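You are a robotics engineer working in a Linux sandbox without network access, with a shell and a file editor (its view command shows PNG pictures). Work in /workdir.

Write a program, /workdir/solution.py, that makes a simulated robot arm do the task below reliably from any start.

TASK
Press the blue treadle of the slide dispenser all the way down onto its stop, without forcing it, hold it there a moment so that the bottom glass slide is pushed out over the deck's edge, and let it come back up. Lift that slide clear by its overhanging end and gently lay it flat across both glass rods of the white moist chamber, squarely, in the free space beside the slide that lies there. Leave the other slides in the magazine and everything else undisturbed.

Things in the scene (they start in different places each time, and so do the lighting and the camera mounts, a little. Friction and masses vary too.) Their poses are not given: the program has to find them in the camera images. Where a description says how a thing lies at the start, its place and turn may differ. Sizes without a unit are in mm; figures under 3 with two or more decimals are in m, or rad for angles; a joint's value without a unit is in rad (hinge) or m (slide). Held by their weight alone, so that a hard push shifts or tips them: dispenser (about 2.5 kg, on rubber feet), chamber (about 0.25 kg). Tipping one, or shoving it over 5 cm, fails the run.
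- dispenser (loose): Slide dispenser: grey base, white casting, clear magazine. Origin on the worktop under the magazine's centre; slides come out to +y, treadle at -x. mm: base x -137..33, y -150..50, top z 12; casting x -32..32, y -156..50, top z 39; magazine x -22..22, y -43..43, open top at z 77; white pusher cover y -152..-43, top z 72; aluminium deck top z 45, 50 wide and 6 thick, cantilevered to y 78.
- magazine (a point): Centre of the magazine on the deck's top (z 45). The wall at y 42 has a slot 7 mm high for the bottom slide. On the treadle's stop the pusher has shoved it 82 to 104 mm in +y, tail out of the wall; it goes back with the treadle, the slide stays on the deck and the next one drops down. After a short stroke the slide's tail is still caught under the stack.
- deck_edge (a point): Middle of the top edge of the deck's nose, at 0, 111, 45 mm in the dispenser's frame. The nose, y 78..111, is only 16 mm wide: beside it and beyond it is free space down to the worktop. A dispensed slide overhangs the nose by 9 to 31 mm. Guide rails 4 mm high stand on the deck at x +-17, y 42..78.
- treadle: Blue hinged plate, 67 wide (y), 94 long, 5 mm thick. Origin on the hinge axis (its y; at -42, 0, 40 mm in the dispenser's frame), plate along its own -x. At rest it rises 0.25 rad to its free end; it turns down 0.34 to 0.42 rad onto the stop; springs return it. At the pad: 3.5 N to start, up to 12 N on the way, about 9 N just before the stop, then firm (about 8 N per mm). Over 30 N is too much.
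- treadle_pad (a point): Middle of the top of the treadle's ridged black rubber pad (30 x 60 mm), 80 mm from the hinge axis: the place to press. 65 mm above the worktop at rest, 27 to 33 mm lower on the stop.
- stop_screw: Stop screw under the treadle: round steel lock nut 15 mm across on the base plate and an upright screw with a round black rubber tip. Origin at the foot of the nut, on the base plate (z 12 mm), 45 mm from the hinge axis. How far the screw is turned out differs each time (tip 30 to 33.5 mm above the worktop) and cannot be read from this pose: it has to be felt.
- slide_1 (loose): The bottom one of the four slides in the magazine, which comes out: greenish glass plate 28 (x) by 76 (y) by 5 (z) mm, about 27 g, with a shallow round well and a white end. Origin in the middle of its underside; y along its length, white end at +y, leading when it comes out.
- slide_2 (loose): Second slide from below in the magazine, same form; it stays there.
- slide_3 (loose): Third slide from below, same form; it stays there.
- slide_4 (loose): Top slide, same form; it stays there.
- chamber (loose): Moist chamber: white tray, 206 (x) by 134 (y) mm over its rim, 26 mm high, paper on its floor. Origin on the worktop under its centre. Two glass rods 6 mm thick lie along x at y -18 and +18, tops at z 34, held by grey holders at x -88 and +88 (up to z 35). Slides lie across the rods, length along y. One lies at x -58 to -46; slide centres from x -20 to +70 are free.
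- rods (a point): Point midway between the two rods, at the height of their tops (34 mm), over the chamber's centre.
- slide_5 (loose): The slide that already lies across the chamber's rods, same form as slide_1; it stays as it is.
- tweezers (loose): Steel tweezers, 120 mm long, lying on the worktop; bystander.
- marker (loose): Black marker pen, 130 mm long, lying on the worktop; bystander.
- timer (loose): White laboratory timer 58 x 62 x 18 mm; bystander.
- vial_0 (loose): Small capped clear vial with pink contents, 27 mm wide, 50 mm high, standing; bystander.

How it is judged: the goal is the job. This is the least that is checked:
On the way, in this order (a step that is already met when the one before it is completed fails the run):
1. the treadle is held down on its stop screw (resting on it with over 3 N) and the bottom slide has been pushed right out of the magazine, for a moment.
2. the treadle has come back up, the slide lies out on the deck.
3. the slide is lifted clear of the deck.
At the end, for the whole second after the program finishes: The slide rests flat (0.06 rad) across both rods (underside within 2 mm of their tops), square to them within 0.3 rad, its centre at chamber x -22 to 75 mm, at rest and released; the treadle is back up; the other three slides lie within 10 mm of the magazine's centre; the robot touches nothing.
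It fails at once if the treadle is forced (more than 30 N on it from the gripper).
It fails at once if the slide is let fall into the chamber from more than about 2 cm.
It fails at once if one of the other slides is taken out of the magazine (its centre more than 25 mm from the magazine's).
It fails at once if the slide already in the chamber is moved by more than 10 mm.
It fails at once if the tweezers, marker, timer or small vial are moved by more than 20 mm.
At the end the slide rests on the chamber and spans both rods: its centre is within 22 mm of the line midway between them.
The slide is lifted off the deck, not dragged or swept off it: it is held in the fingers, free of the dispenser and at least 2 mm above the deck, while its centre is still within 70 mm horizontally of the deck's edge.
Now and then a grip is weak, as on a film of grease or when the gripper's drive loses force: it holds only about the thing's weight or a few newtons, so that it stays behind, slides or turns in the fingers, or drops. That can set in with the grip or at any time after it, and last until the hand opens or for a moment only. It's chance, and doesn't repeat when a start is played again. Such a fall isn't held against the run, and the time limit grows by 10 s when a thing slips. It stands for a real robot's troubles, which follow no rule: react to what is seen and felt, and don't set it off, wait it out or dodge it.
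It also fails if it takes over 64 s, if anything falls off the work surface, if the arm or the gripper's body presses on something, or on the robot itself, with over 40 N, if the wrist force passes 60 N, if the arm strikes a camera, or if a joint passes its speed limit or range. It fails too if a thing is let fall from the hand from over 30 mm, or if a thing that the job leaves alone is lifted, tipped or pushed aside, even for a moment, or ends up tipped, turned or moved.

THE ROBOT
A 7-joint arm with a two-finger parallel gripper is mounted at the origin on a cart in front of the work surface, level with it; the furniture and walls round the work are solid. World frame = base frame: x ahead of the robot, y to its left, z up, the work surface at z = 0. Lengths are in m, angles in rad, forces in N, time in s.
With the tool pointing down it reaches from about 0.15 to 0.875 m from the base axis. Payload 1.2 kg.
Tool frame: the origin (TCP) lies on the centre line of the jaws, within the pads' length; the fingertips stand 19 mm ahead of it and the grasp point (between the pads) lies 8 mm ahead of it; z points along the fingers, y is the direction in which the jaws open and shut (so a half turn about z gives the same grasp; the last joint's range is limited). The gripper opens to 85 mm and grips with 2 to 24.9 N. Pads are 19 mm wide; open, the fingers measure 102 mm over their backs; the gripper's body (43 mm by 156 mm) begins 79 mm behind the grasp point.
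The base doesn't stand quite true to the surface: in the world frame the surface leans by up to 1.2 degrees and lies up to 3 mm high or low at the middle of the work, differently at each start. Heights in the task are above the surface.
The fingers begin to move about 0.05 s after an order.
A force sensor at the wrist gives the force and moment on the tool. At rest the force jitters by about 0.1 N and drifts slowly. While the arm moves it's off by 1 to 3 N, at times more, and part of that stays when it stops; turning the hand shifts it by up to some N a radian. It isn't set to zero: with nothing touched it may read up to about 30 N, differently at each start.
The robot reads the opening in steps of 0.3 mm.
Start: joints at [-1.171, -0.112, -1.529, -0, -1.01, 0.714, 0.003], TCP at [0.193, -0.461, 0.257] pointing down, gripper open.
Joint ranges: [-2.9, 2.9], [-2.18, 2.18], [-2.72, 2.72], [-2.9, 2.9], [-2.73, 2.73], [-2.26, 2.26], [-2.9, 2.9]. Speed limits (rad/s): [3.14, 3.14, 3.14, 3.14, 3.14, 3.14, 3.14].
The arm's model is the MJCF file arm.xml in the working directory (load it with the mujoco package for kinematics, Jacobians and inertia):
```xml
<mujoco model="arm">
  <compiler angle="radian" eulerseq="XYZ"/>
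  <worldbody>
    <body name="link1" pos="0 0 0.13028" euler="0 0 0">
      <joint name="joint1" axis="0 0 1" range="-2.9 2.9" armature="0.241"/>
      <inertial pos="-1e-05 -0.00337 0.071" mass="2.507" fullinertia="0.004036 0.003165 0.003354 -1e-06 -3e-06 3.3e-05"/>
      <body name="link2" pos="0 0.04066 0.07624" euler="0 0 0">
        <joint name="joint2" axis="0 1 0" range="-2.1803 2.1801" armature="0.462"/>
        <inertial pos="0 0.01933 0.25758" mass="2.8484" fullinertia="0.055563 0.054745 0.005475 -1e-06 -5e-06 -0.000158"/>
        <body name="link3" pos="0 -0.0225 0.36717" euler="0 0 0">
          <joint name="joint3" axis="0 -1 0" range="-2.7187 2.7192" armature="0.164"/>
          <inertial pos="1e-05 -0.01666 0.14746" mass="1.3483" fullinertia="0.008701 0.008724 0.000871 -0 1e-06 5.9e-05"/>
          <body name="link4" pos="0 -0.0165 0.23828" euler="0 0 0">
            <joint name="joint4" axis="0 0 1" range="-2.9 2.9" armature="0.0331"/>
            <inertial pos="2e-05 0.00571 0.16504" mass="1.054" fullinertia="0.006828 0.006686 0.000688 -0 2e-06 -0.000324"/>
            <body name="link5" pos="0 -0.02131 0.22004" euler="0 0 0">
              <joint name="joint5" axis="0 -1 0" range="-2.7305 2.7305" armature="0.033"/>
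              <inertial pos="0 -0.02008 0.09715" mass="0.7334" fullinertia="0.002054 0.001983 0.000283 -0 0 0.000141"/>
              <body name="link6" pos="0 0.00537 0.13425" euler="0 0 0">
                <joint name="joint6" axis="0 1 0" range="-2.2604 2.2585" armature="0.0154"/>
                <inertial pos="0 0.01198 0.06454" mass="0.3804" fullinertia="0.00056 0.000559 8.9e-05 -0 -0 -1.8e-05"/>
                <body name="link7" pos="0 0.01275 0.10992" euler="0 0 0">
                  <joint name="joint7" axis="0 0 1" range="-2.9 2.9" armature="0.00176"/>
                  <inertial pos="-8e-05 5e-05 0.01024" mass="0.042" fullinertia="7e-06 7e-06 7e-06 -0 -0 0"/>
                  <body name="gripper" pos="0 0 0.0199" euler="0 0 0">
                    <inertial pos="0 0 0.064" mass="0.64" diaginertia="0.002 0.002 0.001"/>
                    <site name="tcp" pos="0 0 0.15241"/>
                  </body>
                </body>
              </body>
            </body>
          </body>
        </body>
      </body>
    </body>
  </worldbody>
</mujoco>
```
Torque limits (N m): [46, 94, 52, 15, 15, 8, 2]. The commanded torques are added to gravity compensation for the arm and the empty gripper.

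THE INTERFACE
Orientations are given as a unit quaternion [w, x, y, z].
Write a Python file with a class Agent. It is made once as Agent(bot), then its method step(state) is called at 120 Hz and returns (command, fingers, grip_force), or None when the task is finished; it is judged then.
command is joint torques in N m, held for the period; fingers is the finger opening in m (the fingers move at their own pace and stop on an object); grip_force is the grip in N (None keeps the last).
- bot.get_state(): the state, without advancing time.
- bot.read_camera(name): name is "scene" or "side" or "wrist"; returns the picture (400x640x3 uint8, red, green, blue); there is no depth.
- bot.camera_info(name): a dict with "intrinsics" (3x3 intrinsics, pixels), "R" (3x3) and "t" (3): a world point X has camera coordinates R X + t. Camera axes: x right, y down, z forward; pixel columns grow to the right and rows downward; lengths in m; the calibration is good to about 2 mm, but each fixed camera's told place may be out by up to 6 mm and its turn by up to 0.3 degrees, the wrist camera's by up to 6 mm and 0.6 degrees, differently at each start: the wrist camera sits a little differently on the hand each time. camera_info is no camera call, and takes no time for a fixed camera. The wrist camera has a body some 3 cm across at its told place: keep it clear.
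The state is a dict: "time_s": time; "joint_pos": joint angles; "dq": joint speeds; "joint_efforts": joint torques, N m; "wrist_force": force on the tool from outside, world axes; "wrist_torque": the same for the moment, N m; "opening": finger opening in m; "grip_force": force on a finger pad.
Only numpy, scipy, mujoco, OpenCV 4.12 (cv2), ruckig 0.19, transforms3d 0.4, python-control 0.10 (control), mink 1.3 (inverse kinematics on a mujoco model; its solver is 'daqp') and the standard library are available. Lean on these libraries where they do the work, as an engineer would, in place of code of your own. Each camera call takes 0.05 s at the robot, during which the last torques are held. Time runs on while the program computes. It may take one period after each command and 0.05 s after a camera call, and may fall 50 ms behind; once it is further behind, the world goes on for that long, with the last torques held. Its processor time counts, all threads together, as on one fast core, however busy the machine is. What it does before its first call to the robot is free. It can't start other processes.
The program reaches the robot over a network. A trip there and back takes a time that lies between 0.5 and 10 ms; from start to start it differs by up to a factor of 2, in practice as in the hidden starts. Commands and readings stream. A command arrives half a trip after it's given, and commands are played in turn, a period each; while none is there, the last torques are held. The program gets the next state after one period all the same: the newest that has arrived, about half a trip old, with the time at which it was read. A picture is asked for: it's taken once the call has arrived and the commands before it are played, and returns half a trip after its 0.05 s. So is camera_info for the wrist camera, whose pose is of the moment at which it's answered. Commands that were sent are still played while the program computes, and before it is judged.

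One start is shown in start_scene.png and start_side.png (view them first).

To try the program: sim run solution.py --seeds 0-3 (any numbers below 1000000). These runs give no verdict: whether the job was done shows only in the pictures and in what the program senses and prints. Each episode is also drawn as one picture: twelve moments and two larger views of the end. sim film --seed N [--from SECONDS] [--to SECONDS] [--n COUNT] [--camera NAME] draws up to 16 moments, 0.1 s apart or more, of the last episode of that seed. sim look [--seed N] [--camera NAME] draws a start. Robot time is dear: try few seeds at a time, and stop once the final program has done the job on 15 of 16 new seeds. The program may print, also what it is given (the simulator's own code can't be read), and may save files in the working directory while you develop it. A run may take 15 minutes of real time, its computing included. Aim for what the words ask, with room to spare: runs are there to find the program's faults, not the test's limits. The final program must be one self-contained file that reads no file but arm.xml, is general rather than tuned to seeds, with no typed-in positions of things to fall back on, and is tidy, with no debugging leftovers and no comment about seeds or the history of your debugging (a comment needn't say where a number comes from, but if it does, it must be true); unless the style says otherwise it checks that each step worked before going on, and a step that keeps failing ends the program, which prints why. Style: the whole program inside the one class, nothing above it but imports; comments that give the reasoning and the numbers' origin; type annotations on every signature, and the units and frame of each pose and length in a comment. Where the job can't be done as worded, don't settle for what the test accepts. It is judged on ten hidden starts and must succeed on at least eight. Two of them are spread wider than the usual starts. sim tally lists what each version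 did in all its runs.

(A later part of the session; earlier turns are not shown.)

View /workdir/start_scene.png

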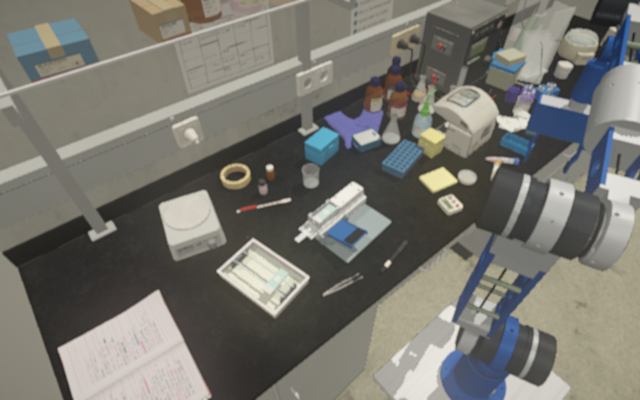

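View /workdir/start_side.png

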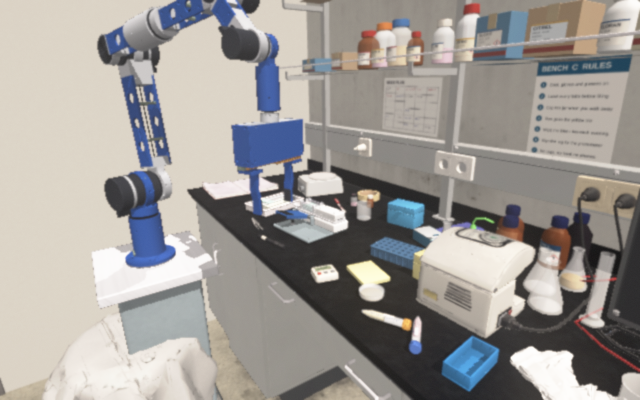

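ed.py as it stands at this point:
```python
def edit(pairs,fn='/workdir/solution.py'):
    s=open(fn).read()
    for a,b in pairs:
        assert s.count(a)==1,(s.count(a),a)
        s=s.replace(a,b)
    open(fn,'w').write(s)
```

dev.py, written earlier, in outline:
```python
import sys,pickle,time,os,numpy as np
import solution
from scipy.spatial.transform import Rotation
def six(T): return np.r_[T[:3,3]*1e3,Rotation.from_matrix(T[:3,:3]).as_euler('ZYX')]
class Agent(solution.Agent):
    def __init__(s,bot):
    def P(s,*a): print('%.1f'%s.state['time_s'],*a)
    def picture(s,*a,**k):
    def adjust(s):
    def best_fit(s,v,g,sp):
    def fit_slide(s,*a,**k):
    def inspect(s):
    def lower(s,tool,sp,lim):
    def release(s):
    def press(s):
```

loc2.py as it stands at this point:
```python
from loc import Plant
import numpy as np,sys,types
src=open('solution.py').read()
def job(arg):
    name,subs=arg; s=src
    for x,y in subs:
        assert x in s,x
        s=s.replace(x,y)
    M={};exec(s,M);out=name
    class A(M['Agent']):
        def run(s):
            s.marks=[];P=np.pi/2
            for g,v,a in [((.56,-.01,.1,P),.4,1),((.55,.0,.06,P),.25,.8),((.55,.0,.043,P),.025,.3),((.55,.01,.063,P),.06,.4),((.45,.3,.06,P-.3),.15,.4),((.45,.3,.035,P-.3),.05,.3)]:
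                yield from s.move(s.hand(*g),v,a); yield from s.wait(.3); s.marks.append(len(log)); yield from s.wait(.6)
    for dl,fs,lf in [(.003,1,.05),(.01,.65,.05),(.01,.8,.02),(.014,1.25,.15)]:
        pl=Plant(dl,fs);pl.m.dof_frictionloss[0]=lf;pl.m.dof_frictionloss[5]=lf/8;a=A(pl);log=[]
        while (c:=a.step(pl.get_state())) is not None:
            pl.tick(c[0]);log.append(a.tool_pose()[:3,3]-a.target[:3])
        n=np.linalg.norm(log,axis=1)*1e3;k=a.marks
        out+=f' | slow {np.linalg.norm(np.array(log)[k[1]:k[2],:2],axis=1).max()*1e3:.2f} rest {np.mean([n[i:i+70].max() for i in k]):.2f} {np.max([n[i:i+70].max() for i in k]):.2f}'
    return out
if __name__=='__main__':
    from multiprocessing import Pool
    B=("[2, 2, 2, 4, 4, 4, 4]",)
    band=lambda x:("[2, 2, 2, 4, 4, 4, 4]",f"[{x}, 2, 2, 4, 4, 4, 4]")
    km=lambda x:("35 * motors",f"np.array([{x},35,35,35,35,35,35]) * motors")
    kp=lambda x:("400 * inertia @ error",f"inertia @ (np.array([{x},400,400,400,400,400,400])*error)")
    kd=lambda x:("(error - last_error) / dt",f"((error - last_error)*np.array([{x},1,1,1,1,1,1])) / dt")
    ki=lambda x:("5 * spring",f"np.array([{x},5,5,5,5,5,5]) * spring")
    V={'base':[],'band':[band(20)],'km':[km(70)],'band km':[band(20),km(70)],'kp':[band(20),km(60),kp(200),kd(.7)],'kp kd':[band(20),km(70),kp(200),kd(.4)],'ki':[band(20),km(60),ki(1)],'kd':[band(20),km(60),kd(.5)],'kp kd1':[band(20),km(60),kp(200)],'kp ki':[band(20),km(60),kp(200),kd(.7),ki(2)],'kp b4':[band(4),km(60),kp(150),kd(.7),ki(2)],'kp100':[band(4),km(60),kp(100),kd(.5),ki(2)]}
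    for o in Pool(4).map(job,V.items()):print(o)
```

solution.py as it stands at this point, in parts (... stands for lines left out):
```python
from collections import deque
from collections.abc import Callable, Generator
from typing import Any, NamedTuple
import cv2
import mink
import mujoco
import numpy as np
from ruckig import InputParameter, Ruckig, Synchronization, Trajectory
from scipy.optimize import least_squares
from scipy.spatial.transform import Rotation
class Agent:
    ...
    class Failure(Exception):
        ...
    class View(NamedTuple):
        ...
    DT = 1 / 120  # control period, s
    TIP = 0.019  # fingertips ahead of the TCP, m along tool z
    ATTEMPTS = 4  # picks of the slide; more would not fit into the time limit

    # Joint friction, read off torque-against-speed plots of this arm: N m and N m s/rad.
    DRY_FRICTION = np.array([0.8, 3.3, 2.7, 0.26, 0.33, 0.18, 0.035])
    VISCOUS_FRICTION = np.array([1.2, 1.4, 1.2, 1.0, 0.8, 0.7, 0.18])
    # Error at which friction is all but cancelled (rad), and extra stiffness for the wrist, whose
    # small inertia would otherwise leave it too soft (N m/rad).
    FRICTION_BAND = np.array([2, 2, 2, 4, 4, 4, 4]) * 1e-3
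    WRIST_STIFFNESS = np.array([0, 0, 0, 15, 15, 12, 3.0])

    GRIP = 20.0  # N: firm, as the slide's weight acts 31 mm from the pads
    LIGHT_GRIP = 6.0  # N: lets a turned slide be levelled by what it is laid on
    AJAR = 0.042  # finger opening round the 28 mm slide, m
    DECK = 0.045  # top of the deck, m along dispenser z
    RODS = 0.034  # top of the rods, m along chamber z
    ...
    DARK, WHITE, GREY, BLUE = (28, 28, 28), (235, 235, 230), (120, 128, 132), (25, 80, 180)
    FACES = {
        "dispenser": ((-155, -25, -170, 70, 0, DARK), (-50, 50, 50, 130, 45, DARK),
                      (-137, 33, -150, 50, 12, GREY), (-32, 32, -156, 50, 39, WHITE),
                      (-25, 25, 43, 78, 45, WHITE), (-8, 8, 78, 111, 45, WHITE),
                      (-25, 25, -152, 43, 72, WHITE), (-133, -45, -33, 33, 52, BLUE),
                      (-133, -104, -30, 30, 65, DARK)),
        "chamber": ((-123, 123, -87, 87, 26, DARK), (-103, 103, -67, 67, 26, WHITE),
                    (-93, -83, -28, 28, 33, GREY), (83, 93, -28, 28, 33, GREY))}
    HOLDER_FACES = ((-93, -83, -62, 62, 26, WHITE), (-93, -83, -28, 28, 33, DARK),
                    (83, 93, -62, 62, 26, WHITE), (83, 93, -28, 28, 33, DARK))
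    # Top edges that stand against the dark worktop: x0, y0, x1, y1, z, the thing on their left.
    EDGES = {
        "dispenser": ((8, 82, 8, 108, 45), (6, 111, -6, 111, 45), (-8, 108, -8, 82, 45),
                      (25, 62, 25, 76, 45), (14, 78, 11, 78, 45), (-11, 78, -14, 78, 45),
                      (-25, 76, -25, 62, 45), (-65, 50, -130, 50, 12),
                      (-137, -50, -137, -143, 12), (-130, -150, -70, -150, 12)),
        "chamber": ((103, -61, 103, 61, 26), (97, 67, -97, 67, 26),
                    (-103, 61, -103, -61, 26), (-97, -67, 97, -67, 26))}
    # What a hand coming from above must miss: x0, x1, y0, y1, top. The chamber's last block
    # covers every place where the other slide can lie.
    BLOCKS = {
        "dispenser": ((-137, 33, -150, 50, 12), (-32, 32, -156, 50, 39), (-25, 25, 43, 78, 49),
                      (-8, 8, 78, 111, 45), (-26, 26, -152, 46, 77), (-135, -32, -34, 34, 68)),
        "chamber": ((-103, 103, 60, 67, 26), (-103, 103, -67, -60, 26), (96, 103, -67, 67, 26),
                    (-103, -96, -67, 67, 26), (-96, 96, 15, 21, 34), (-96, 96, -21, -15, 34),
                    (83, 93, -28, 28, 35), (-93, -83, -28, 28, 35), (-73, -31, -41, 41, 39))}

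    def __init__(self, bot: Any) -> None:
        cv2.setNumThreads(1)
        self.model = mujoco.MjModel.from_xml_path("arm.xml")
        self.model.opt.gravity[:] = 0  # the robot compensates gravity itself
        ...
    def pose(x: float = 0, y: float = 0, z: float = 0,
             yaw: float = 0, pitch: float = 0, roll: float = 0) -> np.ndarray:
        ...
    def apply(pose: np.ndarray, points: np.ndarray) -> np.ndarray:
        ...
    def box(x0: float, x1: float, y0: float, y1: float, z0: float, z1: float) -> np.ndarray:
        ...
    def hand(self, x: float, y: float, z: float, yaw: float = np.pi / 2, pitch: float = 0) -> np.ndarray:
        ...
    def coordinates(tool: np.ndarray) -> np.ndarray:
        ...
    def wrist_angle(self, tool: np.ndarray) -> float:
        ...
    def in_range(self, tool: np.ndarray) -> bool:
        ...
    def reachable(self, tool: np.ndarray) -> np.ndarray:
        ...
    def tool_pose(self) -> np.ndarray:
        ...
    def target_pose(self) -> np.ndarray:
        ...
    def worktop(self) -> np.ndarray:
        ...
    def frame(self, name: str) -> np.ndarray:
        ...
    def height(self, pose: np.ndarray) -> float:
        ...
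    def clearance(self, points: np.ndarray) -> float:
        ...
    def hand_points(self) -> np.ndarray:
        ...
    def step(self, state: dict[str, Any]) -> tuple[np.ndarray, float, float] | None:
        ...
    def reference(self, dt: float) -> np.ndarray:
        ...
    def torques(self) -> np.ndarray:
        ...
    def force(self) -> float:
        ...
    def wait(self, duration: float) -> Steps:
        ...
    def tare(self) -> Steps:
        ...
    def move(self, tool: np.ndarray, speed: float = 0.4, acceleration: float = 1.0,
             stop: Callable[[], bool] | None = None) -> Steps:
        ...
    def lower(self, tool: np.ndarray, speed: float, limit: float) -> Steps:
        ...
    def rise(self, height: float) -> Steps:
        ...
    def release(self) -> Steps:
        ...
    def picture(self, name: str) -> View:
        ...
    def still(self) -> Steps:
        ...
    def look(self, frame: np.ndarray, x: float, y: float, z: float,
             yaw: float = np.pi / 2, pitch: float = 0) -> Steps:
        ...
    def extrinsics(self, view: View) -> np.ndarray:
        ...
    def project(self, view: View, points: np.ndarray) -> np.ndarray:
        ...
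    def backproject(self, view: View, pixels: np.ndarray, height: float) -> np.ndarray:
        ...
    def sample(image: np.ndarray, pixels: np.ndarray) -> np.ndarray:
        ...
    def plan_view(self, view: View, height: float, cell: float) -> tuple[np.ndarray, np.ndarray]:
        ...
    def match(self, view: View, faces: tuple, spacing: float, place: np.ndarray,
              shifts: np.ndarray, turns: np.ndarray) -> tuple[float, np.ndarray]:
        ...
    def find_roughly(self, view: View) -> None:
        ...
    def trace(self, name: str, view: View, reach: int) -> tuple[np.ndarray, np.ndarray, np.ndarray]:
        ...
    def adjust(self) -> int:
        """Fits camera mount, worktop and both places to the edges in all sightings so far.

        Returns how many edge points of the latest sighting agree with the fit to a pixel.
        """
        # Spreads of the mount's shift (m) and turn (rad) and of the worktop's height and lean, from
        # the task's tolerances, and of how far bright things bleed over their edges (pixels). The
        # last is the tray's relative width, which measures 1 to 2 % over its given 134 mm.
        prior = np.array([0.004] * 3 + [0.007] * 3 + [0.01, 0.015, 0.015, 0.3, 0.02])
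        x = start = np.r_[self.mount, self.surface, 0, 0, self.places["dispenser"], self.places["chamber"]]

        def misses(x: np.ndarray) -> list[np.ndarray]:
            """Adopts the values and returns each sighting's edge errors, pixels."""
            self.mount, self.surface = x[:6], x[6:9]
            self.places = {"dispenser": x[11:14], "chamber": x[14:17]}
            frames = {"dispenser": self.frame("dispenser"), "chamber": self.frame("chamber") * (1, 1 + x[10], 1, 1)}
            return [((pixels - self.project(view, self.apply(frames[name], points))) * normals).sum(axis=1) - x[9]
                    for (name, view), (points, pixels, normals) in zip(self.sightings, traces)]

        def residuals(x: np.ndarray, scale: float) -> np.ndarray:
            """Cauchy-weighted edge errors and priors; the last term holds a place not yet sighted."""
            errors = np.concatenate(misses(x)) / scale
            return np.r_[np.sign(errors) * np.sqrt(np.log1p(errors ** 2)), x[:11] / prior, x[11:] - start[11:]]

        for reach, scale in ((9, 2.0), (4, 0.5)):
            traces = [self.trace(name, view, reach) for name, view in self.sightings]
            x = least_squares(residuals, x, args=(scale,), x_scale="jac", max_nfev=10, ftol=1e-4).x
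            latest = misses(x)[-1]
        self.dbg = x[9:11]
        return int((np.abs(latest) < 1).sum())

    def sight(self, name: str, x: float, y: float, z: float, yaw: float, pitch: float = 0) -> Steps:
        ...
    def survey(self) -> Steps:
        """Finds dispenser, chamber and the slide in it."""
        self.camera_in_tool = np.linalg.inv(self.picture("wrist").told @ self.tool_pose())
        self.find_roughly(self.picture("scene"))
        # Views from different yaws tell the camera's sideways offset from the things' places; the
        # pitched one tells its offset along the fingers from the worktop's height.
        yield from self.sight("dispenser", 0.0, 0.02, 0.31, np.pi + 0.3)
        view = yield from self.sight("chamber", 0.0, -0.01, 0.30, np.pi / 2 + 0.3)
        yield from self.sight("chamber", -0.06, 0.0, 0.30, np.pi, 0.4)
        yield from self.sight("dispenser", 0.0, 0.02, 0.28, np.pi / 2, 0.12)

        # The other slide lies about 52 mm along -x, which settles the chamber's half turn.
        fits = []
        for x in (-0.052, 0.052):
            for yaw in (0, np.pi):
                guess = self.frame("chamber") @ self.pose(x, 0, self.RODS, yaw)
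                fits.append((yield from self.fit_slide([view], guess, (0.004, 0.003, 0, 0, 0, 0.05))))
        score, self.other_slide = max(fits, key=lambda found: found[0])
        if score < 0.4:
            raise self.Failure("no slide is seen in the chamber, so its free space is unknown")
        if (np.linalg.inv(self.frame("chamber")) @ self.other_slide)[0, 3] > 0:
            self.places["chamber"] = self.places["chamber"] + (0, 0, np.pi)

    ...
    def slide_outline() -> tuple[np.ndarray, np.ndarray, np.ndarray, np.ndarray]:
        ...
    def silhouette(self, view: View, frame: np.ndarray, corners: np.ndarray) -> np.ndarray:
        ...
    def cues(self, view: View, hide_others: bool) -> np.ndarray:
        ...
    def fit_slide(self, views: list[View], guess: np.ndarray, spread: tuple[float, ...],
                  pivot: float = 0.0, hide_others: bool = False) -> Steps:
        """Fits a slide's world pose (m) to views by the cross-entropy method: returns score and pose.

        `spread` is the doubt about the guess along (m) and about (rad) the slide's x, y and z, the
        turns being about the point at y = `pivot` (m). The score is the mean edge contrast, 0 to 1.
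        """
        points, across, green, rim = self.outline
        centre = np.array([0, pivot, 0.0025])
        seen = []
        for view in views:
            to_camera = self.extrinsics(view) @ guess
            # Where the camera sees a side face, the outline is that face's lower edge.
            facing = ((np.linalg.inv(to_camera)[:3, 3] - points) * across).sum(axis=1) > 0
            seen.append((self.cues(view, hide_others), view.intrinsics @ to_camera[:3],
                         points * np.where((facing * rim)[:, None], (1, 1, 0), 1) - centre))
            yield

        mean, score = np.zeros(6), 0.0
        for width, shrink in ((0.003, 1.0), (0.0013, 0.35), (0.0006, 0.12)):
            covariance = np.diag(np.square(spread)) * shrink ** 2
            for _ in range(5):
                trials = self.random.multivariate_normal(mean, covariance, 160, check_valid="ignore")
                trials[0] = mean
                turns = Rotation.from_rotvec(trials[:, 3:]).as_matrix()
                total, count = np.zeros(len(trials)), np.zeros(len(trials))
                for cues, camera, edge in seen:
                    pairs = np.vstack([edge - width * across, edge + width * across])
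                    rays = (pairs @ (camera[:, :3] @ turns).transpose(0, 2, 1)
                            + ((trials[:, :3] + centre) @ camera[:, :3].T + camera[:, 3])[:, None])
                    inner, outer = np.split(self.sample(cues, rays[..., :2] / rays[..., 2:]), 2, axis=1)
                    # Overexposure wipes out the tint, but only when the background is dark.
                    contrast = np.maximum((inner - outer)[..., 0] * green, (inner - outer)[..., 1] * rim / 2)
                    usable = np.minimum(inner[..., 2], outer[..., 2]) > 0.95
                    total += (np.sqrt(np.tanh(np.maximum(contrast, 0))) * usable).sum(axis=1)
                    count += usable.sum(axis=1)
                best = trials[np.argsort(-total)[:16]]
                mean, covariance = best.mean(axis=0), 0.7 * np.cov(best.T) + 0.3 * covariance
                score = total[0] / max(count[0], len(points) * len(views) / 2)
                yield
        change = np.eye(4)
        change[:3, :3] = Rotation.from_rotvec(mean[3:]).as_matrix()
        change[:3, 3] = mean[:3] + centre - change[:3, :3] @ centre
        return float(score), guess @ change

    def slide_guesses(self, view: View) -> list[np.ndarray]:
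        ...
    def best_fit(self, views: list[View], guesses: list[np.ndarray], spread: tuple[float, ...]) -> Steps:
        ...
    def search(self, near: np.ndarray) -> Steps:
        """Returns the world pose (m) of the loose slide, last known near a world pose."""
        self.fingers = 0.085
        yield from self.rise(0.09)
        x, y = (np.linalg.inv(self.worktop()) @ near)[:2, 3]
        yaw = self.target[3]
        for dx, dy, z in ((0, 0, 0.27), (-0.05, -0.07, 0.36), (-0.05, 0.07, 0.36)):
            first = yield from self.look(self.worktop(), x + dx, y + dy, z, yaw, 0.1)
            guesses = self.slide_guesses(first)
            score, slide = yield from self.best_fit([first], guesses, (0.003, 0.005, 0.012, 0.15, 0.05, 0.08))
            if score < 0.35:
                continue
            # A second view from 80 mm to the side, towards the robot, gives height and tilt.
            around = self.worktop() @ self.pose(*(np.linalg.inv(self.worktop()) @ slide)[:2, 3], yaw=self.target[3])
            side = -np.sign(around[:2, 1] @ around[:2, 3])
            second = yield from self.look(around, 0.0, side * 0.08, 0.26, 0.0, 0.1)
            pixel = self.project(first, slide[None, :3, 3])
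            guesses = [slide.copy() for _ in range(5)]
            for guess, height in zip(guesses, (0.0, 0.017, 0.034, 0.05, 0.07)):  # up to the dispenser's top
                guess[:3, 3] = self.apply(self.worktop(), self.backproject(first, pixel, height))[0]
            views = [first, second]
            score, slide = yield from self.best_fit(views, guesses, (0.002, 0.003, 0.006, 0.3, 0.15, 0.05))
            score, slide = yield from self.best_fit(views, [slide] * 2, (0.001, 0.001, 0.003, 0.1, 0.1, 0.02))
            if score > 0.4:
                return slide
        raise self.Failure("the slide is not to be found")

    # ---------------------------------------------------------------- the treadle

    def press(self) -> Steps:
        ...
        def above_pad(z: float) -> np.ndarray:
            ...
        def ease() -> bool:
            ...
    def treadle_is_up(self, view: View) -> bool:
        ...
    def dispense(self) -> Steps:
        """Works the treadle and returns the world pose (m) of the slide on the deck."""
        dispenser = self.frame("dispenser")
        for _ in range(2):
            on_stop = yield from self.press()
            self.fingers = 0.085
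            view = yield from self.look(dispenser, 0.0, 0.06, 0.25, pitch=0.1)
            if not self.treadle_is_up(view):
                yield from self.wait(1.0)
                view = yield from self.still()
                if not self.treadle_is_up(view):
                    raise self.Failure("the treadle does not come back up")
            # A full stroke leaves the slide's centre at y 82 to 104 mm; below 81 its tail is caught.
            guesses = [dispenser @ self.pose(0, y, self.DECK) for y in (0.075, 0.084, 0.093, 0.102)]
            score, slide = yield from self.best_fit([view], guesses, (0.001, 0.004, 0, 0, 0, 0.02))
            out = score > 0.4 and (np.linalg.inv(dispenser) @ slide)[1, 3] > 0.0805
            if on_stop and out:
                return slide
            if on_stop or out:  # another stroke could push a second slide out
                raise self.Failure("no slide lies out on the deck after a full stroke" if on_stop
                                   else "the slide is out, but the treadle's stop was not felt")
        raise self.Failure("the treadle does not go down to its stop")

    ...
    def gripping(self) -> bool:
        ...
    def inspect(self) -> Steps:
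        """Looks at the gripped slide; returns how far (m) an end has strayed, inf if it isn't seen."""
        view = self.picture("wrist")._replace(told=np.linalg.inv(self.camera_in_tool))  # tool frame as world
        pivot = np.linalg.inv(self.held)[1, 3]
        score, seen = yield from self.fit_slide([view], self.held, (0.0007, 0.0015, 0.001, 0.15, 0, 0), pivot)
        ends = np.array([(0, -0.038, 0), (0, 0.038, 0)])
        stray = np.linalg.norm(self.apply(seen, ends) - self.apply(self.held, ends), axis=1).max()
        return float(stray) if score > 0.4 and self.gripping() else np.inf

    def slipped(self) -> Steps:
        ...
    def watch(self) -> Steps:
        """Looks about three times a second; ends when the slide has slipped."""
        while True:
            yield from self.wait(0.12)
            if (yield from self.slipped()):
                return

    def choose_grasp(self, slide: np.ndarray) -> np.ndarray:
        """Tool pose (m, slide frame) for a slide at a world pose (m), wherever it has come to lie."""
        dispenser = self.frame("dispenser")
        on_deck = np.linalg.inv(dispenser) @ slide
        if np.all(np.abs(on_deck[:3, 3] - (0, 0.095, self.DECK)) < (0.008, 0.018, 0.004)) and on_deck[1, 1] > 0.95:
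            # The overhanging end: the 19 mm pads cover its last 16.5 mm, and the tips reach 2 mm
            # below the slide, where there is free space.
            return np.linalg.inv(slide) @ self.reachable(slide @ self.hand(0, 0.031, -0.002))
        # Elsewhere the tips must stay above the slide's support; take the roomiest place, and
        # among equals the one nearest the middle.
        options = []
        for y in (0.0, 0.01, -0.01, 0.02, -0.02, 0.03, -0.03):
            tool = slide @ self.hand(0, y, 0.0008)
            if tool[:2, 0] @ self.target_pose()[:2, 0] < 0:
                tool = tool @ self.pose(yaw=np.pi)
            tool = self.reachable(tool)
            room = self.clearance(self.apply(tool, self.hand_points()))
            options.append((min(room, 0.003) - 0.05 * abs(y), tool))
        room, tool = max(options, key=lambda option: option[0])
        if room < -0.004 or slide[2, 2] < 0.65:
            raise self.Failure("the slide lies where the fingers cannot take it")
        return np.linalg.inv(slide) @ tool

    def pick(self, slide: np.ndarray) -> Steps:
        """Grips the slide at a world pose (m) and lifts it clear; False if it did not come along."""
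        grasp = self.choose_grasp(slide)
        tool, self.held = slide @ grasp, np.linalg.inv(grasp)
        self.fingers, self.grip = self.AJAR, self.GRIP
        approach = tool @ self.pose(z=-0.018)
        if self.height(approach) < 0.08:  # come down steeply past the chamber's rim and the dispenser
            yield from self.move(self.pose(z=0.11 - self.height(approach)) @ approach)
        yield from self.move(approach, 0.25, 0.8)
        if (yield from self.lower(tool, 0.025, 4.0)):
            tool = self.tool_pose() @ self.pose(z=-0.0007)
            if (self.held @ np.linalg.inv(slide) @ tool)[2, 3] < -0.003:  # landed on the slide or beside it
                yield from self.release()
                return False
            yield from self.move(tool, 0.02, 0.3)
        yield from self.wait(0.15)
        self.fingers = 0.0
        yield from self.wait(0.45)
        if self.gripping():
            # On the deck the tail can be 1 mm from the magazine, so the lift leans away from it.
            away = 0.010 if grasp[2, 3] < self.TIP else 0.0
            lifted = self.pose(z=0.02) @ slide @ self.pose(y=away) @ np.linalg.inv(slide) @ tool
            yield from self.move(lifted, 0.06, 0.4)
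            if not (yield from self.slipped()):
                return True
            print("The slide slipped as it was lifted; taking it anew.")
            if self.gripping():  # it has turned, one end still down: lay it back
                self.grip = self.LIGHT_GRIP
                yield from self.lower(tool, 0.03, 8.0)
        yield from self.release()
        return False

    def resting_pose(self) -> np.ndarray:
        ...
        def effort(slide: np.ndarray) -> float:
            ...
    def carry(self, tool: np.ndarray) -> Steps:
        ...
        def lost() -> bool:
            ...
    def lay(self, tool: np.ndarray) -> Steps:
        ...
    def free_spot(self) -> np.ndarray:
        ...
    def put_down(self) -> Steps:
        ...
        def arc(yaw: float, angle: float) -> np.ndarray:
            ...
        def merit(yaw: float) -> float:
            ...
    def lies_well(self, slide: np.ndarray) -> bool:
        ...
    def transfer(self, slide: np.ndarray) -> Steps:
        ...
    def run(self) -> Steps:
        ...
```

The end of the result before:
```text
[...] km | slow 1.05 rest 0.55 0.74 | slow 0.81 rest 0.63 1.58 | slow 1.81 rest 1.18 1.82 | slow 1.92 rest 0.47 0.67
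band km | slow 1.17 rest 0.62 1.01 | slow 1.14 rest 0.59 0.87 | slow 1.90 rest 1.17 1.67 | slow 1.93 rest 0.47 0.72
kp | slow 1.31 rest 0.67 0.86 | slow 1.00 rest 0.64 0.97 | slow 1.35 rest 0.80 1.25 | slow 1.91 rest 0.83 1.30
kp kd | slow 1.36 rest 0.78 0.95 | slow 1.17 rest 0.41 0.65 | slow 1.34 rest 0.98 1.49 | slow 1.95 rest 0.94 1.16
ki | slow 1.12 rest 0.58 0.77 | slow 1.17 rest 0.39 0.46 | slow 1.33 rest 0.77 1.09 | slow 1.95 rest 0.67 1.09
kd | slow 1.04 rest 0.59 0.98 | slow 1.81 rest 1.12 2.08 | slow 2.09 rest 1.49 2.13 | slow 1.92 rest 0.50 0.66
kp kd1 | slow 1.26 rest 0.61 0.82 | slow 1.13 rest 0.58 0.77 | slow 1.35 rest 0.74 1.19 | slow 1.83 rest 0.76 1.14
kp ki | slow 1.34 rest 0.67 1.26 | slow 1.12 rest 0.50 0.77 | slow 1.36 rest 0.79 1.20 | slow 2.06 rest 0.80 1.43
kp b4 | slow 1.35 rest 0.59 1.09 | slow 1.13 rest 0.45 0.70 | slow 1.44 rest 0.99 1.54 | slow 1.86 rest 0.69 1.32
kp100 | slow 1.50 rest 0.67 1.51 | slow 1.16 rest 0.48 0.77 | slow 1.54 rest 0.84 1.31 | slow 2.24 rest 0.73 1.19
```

```bash
cd /workdir; python - <<'E'
s=open('loc2.py').read()
a=s.index("    B=(");b=s.index("    for o in Pool")
s=s[:a]+'''    def mk(band,km,ki,ws="[0, 0, 0, 15, 15, 12, 3.0]",ff=.9):return [("[2, 2, 2, 4, 4, 4, 4]",str(band)),("35 * motors",f"np.array({km}) * motors"),("5 * spring",f"np.array({ki}) * spring"),("[0, 0, 0, 15, 15, 12, 3.0]",ws),("0.9 * self.DRY",f"{ff} * self.DRY")]
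    K=[60,35,35,35,35,35,35];K2=[60,35,35,50,50,60,60]
    V={'a':mk([20,2,2,4,4,4,4],K,[1,5,5,5,5,5,5]),'b':mk([20,2,2,4,4,20,4],K,[1,5,5,5,5,1,5]),'c':mk([20,2,2,8,4,20,8],K2,[1,5,5,2,5,1,2]),'d':mk([8,2,2,8,4,8,8],K2,[1,5,5,2,5,1,2]),
     'e':mk([20,2,2,8,4,20,8],K2,[0,5,5,2,5,0,2]),'f':mk([20,1,1,8,3,20,8],K2,[1,3,3,2,3,1,2]),'g':mk([20,2,2,8,4,20,8],K2,[2,5,5,2,5,2,2]),'h':mk([20,2,2,8,4,20,8],[80,35,35,50,50,80,60],[1,5,5,2,5,1,2])}
'''+s[b:]
open('loc2.py','w').write(s)
E
OMP_NUM_THREADS=1 python loc2.py
```

```text
a | slow 1.12 rest 0.58 0.77 | slow 1.17 rest 0.39 0.46 | slow 1.33 rest 0.77 1.09 | slow 1.95 rest 0.67 1.09
b | slow 1.07 rest 0.65 1.18 | slow 0.86 rest 0.61 0.86 | slow 1.05 rest 0.72 1.08 | slow 1.71 rest 0.69 1.15
c | slow 1.11 rest 0.62 1.17 | slow 0.99 rest 0.64 0.94 | slow 1.03 rest 0.60 0.79 | slow 1.50 rest 0.69 1.43
d | slow 1.19 rest 0.57 1.16 | slow 0.93 rest 0.61 0.85 | slow 1.04 rest 0.60 0.79 | slow 1.48 rest 0.60 1.08
e | slow 1.33 rest 0.59 1.12 | slow 0.84 rest 0.59 0.84 | slow 0.90 rest 0.54 0.72 | slow 1.83 rest 0.48 0.89
f | slow 0.88 rest 0.61 1.19 | slow 0.74 rest 0.59 0.85 | slow 0.93 rest 0.60 0.79 | slow 1.40 rest 0.77 1.40
g | slow 1.42 rest 0.63 1.18 | slow 1.04 rest 0.61 0.82 | slow 1.41 rest 0.78 1.69 | slow 1.53 rest 0.63 1.14
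h | slow 1.17 rest 0.62 1.21 | slow 0.92 rest 0.68 0.91 | slow 1.17 rest 0.82 1.57 | slow 1.70 rest 0.70 1.36
```

```bash
cd /workdir; python - <<'E'
from ed import edit
s=open('solution.py').read()
def seg(a,b): i=s.index(a); return s[i:s.index(b,i)]
edit([
(seg("    # Error at which friction","    GRIP = 20"),'''    # Error (rad) at which the servo cancels most of that friction, integral rate (1/s) and motor
    # damping (1/s). Joints that gravity does not hold against one side of their 5 mrad of play
    # (1, 4, 6, 7) hunt across it unless they are corrected gently and damped well.
    FRICTION_BAND = np.array([12, 1.5, 1.5, 8, 4, 10, 8]) * 1e-3
    INTEGRAL_RATE = np.array([1, 4, 4, 2, 4, 1, 2])
    MOTOR_DAMPING = np.array([60, 35, 35, 50, 50, 60, 60])
    # N m/rad more for the wrist, whose small inertia would otherwise leave it too soft.
    WRIST_STIFFNESS = np.array([0, 0, 0, 15, 15, 12, 3.0])

'''),
("35 * motors","self.MOTOR_DAMPING * motors"),("5 * spring","self.INTEGRAL_RATE * spring"),
(seg("    # Top edges that stand","    # What a hand coming"),'''    # Top edges that stand against the dark worktop: x0, y0, x1, y1, z, the thing on their left.
    # The tray's rim is as measured with the wrist camera, a little over its given 206 by 134.
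    EDGES = {
        "dispenser": ((8, 82, 8, 108, 45), (6, 111, -6, 111, 45), (-8, 108, -8, 82, 45),
                      (25, 62, 25, 76, 45), (14, 78, 11, 78, 45), (-11, 78, -14, 78, 45),
                      (-25, 76, -25, 62, 45), (-65, 50, -130, 50, 12),
                      (-137, -50, -137, -143, 12), (-130, -150, -70, -150, 12)),
        "chamber": ((104, -61, 104, 61, 26), (97, 68.9, -97, 68.9, 26),
                    (-104, 61, -104, -61, 26), (-97, -68.9, 97, -68.9, 26))}
'''),
("""((-103, 103, 60, 67, 26), (-103, 103, -67, -60, 26), (96, 103, -67, 67, 26),
                    (-103, -96, -67, 67, 26),""","""((-104, 104, 60, 69, 26), (-104, 104, -69, -60, 26), (96, 104, -69, 69, 26),
                    (-104, -96, -69, 69, 26),"""),
(''' (pixels). The
        # last is the tray's relative width, which measures 1 to 2 % over its given 134 mm.
        prior = np.array([0.004] * 3 + [0.007] * 3 + [0.01, 0.015, 0.015, 0.3, 0.02])
        x = start = np.r_[self.mount, self.surface, 0, 0, self''',''' (pixels).
        prior = np.array([0.004] * 3 + [0.007] * 3 + [0.01, 0.015, 0.015, 0.3])
        x = start = np.r_[self.mount, self.surface, 0, self'''),
('''{"dispenser": x[11:14], "chamber": x[14:17]}
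            frames = {"dispenser": self.frame("dispenser"), "chamber": self.frame("chamber") * (1, 1 + x[10], 1, 1)}
''','''{"dispenser": x[10:13], "chamber": x[13:16]}
            frames = {name: self.frame(name) for name in self.places}
'''),
("x[:11] / prior, x[11:] - start[11:]]","x[:10] / prior, x[10:] - start[10:]]"),
("        self.dbg = x[9:11]\n",""),
(seg("                    # Overexposure wipes","                best = trials"),'''                    # Overexposure wipes out the tint, but only when the background is dark.
                    step = inner - outer
                    contrast = np.maximum(step[..., 0] * green, step[..., 1] * rim / 1.3)
                    usable = np.minimum(inner[..., 2], outer[..., 2]) > 0.95
                    glare = np.minimum(inner[..., 1], outer[..., 1]) > np.log(250 + 20)
                    total += (np.sqrt(np.tanh(np.maximum(contrast, 0))) * usable).sum(axis=1)
                    count += (usable & (~glare | (rim > 0))).sum(axis=1)
'''),
(seg("            score, slide = yield from self.best_fit(views, [slide] * 2","        raise self.Failure(\"the slide is not to be found"),
'''            score, slide = yield from self.best_fit(views, [slide] * 2, (0.001, 0.001, 0.003, 0.1, 0.1, 0.02))
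            # Small tilts hardly show, so the slide counts as flat unless that fits clearly worse.
            local = np.linalg.inv(self.worktop()) @ slide
            flat = self.worktop() @ self.pose(*local[:3, 3], np.arctan2(-local[0, 1], local[1, 1]))
            flat_score, flat = yield from self.best_fit(views, [flat] * 2, (0.001, 0.001, 0.003, 0, 0, 0.02))
            if score > self.SEEN:
                return flat if flat_score > 0.95 * score else slide
'''),
("from 80 mm to the side","from 110 mm to the side"),("side * 0.08, 0.26","side * 0.11, 0.26"),
("if score < 0.35:","if score < self.SEEN:"),("if score < 0.4:","if score < self.SEEN:"),("out = score > 0.4","out = score > self.SEEN"),("if score > 0.4 and self.gripping()","if score > self.SEEN and self.gripping()"),
("    AJAR = ","    SEEN = 0.33  # least fit_slide() score for a slide: real ones get 0.45 to 0.8, bare rods 0.2\n    AJAR = "),
(seg("    def choose_grasp","        if self.gripping():\n            # On the deck"),'''    def on_deck(self, slide: np.ndarray) -> bool:
        """Whether a slide at a world pose (m) lies along the deck as the dispenser leaves it."""
        local = np.linalg.inv(self.frame("dispenser")) @ slide
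        return bool(np.all(np.abs(local[:3, 3] - (0, 0.095, self.DECK)) < (0.008, 0.018, 0.004))
                    and local[1, 1] > 0.95)

    def choose_grasp(self, slide: np.ndarray) -> np.ndarray:
        """World tool pose (m) for gripping a slide at a world pose (m), wherever it lies."""
        # The fingertips are chamfered and ride up over a slide that they overlap by only 3 mm, so
        # they should reach below it. At the overhanging end the pads cover its last 16.5 mm.
        if self.on_deck(slide):
            return self.reachable(slide @ self.hand(0, 0.031, -0.002))
        # Elsewhere take the roomiest place, and among equals the first listed (y and tip z, m, slide
        # frame). Tips below the slide are only allowed where they will miss the rods when laying.
        options = []
        for rank, (y, z) in enumerate(((0, -0.003), (0.031, -0.002), (-0.031, -0.002), (0, 0), (0.01, 0),
                                       (-0.01, 0), (0.02, 0), (-0.02, 0), (0.031, 0), (-0.031, 0))):
            tool = slide @ self.hand(0, y, z)
            if tool[:2, 0] @ self.target_pose()[:2, 0] < 0:
                tool = tool @ self.pose(yaw=np.pi)
            tool = self.reachable(tool)
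            room = self.clearance(self.apply(tool, self.hand_points()))
            options.append((min(room, 0.002) - 1e-4 * rank, tool))
        room, tool = max(options, key=lambda option: option[0])
        if room < -0.005 or slide[2, 2] < 0.65:
            raise self.Failure("the slide lies where the fingers cannot take it")
        return tool

    def pick(self, slide: np.ndarray) -> Steps:
        """Grips the slide at a world pose (m) and lifts it clear; False if it did not come along."""
        on_deck, tool = self.on_deck(slide), self.choose_grasp(slide)
        self.fingers, self.grip = self.AJAR, self.GRIP
        approach = tool @ self.pose(z=-0.018)
        if not on_deck:  # come down steeply past the chamber's rim and the dispenser
            yield from self.move(self.pose(z=max(0.0, 0.11 - self.height(approach))) @ approach)
        yield from self.move(approach, 0.25, 0.8)
        if (yield from self.lower(tool, 0.025 if on_deck else 0.015, 3.0)):
            # The tips stand on the slide's support, or else too high to take it.
            depth = self.TIP - (np.linalg.inv(self.tool_pose()) @ slide)[2, 3]
            if depth < -0.003:
                yield from self.release()
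                return False
            tool = tool @ self.pose(z=(np.linalg.inv(tool) @ self.tool_pose())[2, 3] - 0.0002)
            yield from self.move(tool, 0.02, 0.3)
        self.held = np.linalg.inv(tool) @ slide
        yield from self.wait(0.15)
        self.fingers = 0.0
        yield from self.wait(0.45)
'''),
('''            away = 0.010 if grasp[2, 3] < self.TIP else 0.0
            lifted = self.pose(z=0.02) @ slide @ self.pose(y=away) @ np.linalg.inv(slide) @ tool
''','''            lifted = self.pose(z=0.02) @ slide @ self.pose(y=0.01 * on_deck) @ np.linalg.inv(self.held)
'''),
])
edit([(",s.dbg)",")")],'dev.py')
E
cat > fA.py <<'E'
# emulated faults: slide turned in the fingers during the carry (gripped with a pitched hand)
import sys; sys.path.insert(0,'/workdir')
from dev import *
import dev
class Agent(dev.Agent):
    n=0; ANG=0.75
    def choose_grasp(s,slide):
        t=super().choose_grasp(slide); s.n+=1
        if s.n==1: s.t0=t; return t@s.pose(z=.0145)@s.pose(pitch=-s.ANG)@s.pose(z=-.0145+.003)
        return t
    def carry(s,tool):
        if s.n==1:
            sl=s.target_pose()@s.held; s.held=inv(s.hand(0,.031,-.002))
            yield from s.move(s.pose(z=.05)@sl@inv(s.held),.1,.5)
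            tool=s.resting_pose()@inv(s.held)
        return (yield from super().carry(tool))
E
cat > fB.py <<'E'
# emulated faults: slide stays behind on the deck, then is left bridging the rim and a rod
import sys; sys.path.insert(0,'/workdir')
from dev import *
import dev
class Agent(dev.Agent):
    n=0
    def choose_grasp(s,slide):
        s.n+=1; return super().choose_grasp(slide)
    def step(s,st):
        r=super().step(st)
        if r and s.n==1: return r[0],max(r[1],.030),r[2]
        return r
    def resting_pose(s):
        p=super().resting_pose()
        return p@s.pose(0.005,-.05,0,.3) if s.n==2 else p
E
sim run fA.py --seeds 4; sim run fB.py --seeds 5
```

```text
seed 4: ran (10.13 s, 0.36 s of it while the program computed)
  peaks (forces smoothed over 0.04 s; joint_speed as a share of its limit): {'wrist_N': 1.51, 'joint_speed': 0.7}
  printed:
    tag 51563_19047
    8.2 adj [98, 80, 76, 81] mount [ 0.862 -0.491  5.655 13.588 -7.913  0.882] surf [ 7.769 10.42  -4.797] [ 0.551 -0.033  0.108] [0.515 0.331 0.232]
    Stopped: no slide is seen in the chamber, so its free space is unknown.
seed 4 drawn, picture: /workdir/pics/film_10_4.png
1 run
seed 5: ran (10.1 s, 0.19 s of it while the program computed)
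  peaks (forces smoothed over 0.04 s; joint_speed as a share of its limit): {'wrist_N': 1.74, 'joint_speed': 0.57}
  printed:
    tag 33250_19150
    8.2 adj [96, 80, 76, 80] mount [ 2.514 -2.873  3.858  1.937 -2.969  3.332] surf [-0.298 -0.656 15.527] [ 0.569  0.058 -0.129] [ 0.479  0.281 -0.019]
    Stopped: no slide is seen in the chamber, so its free space is unknown.
seed 5 drawn, picture: /workdir/pics/film_11_5.png
1 run
```

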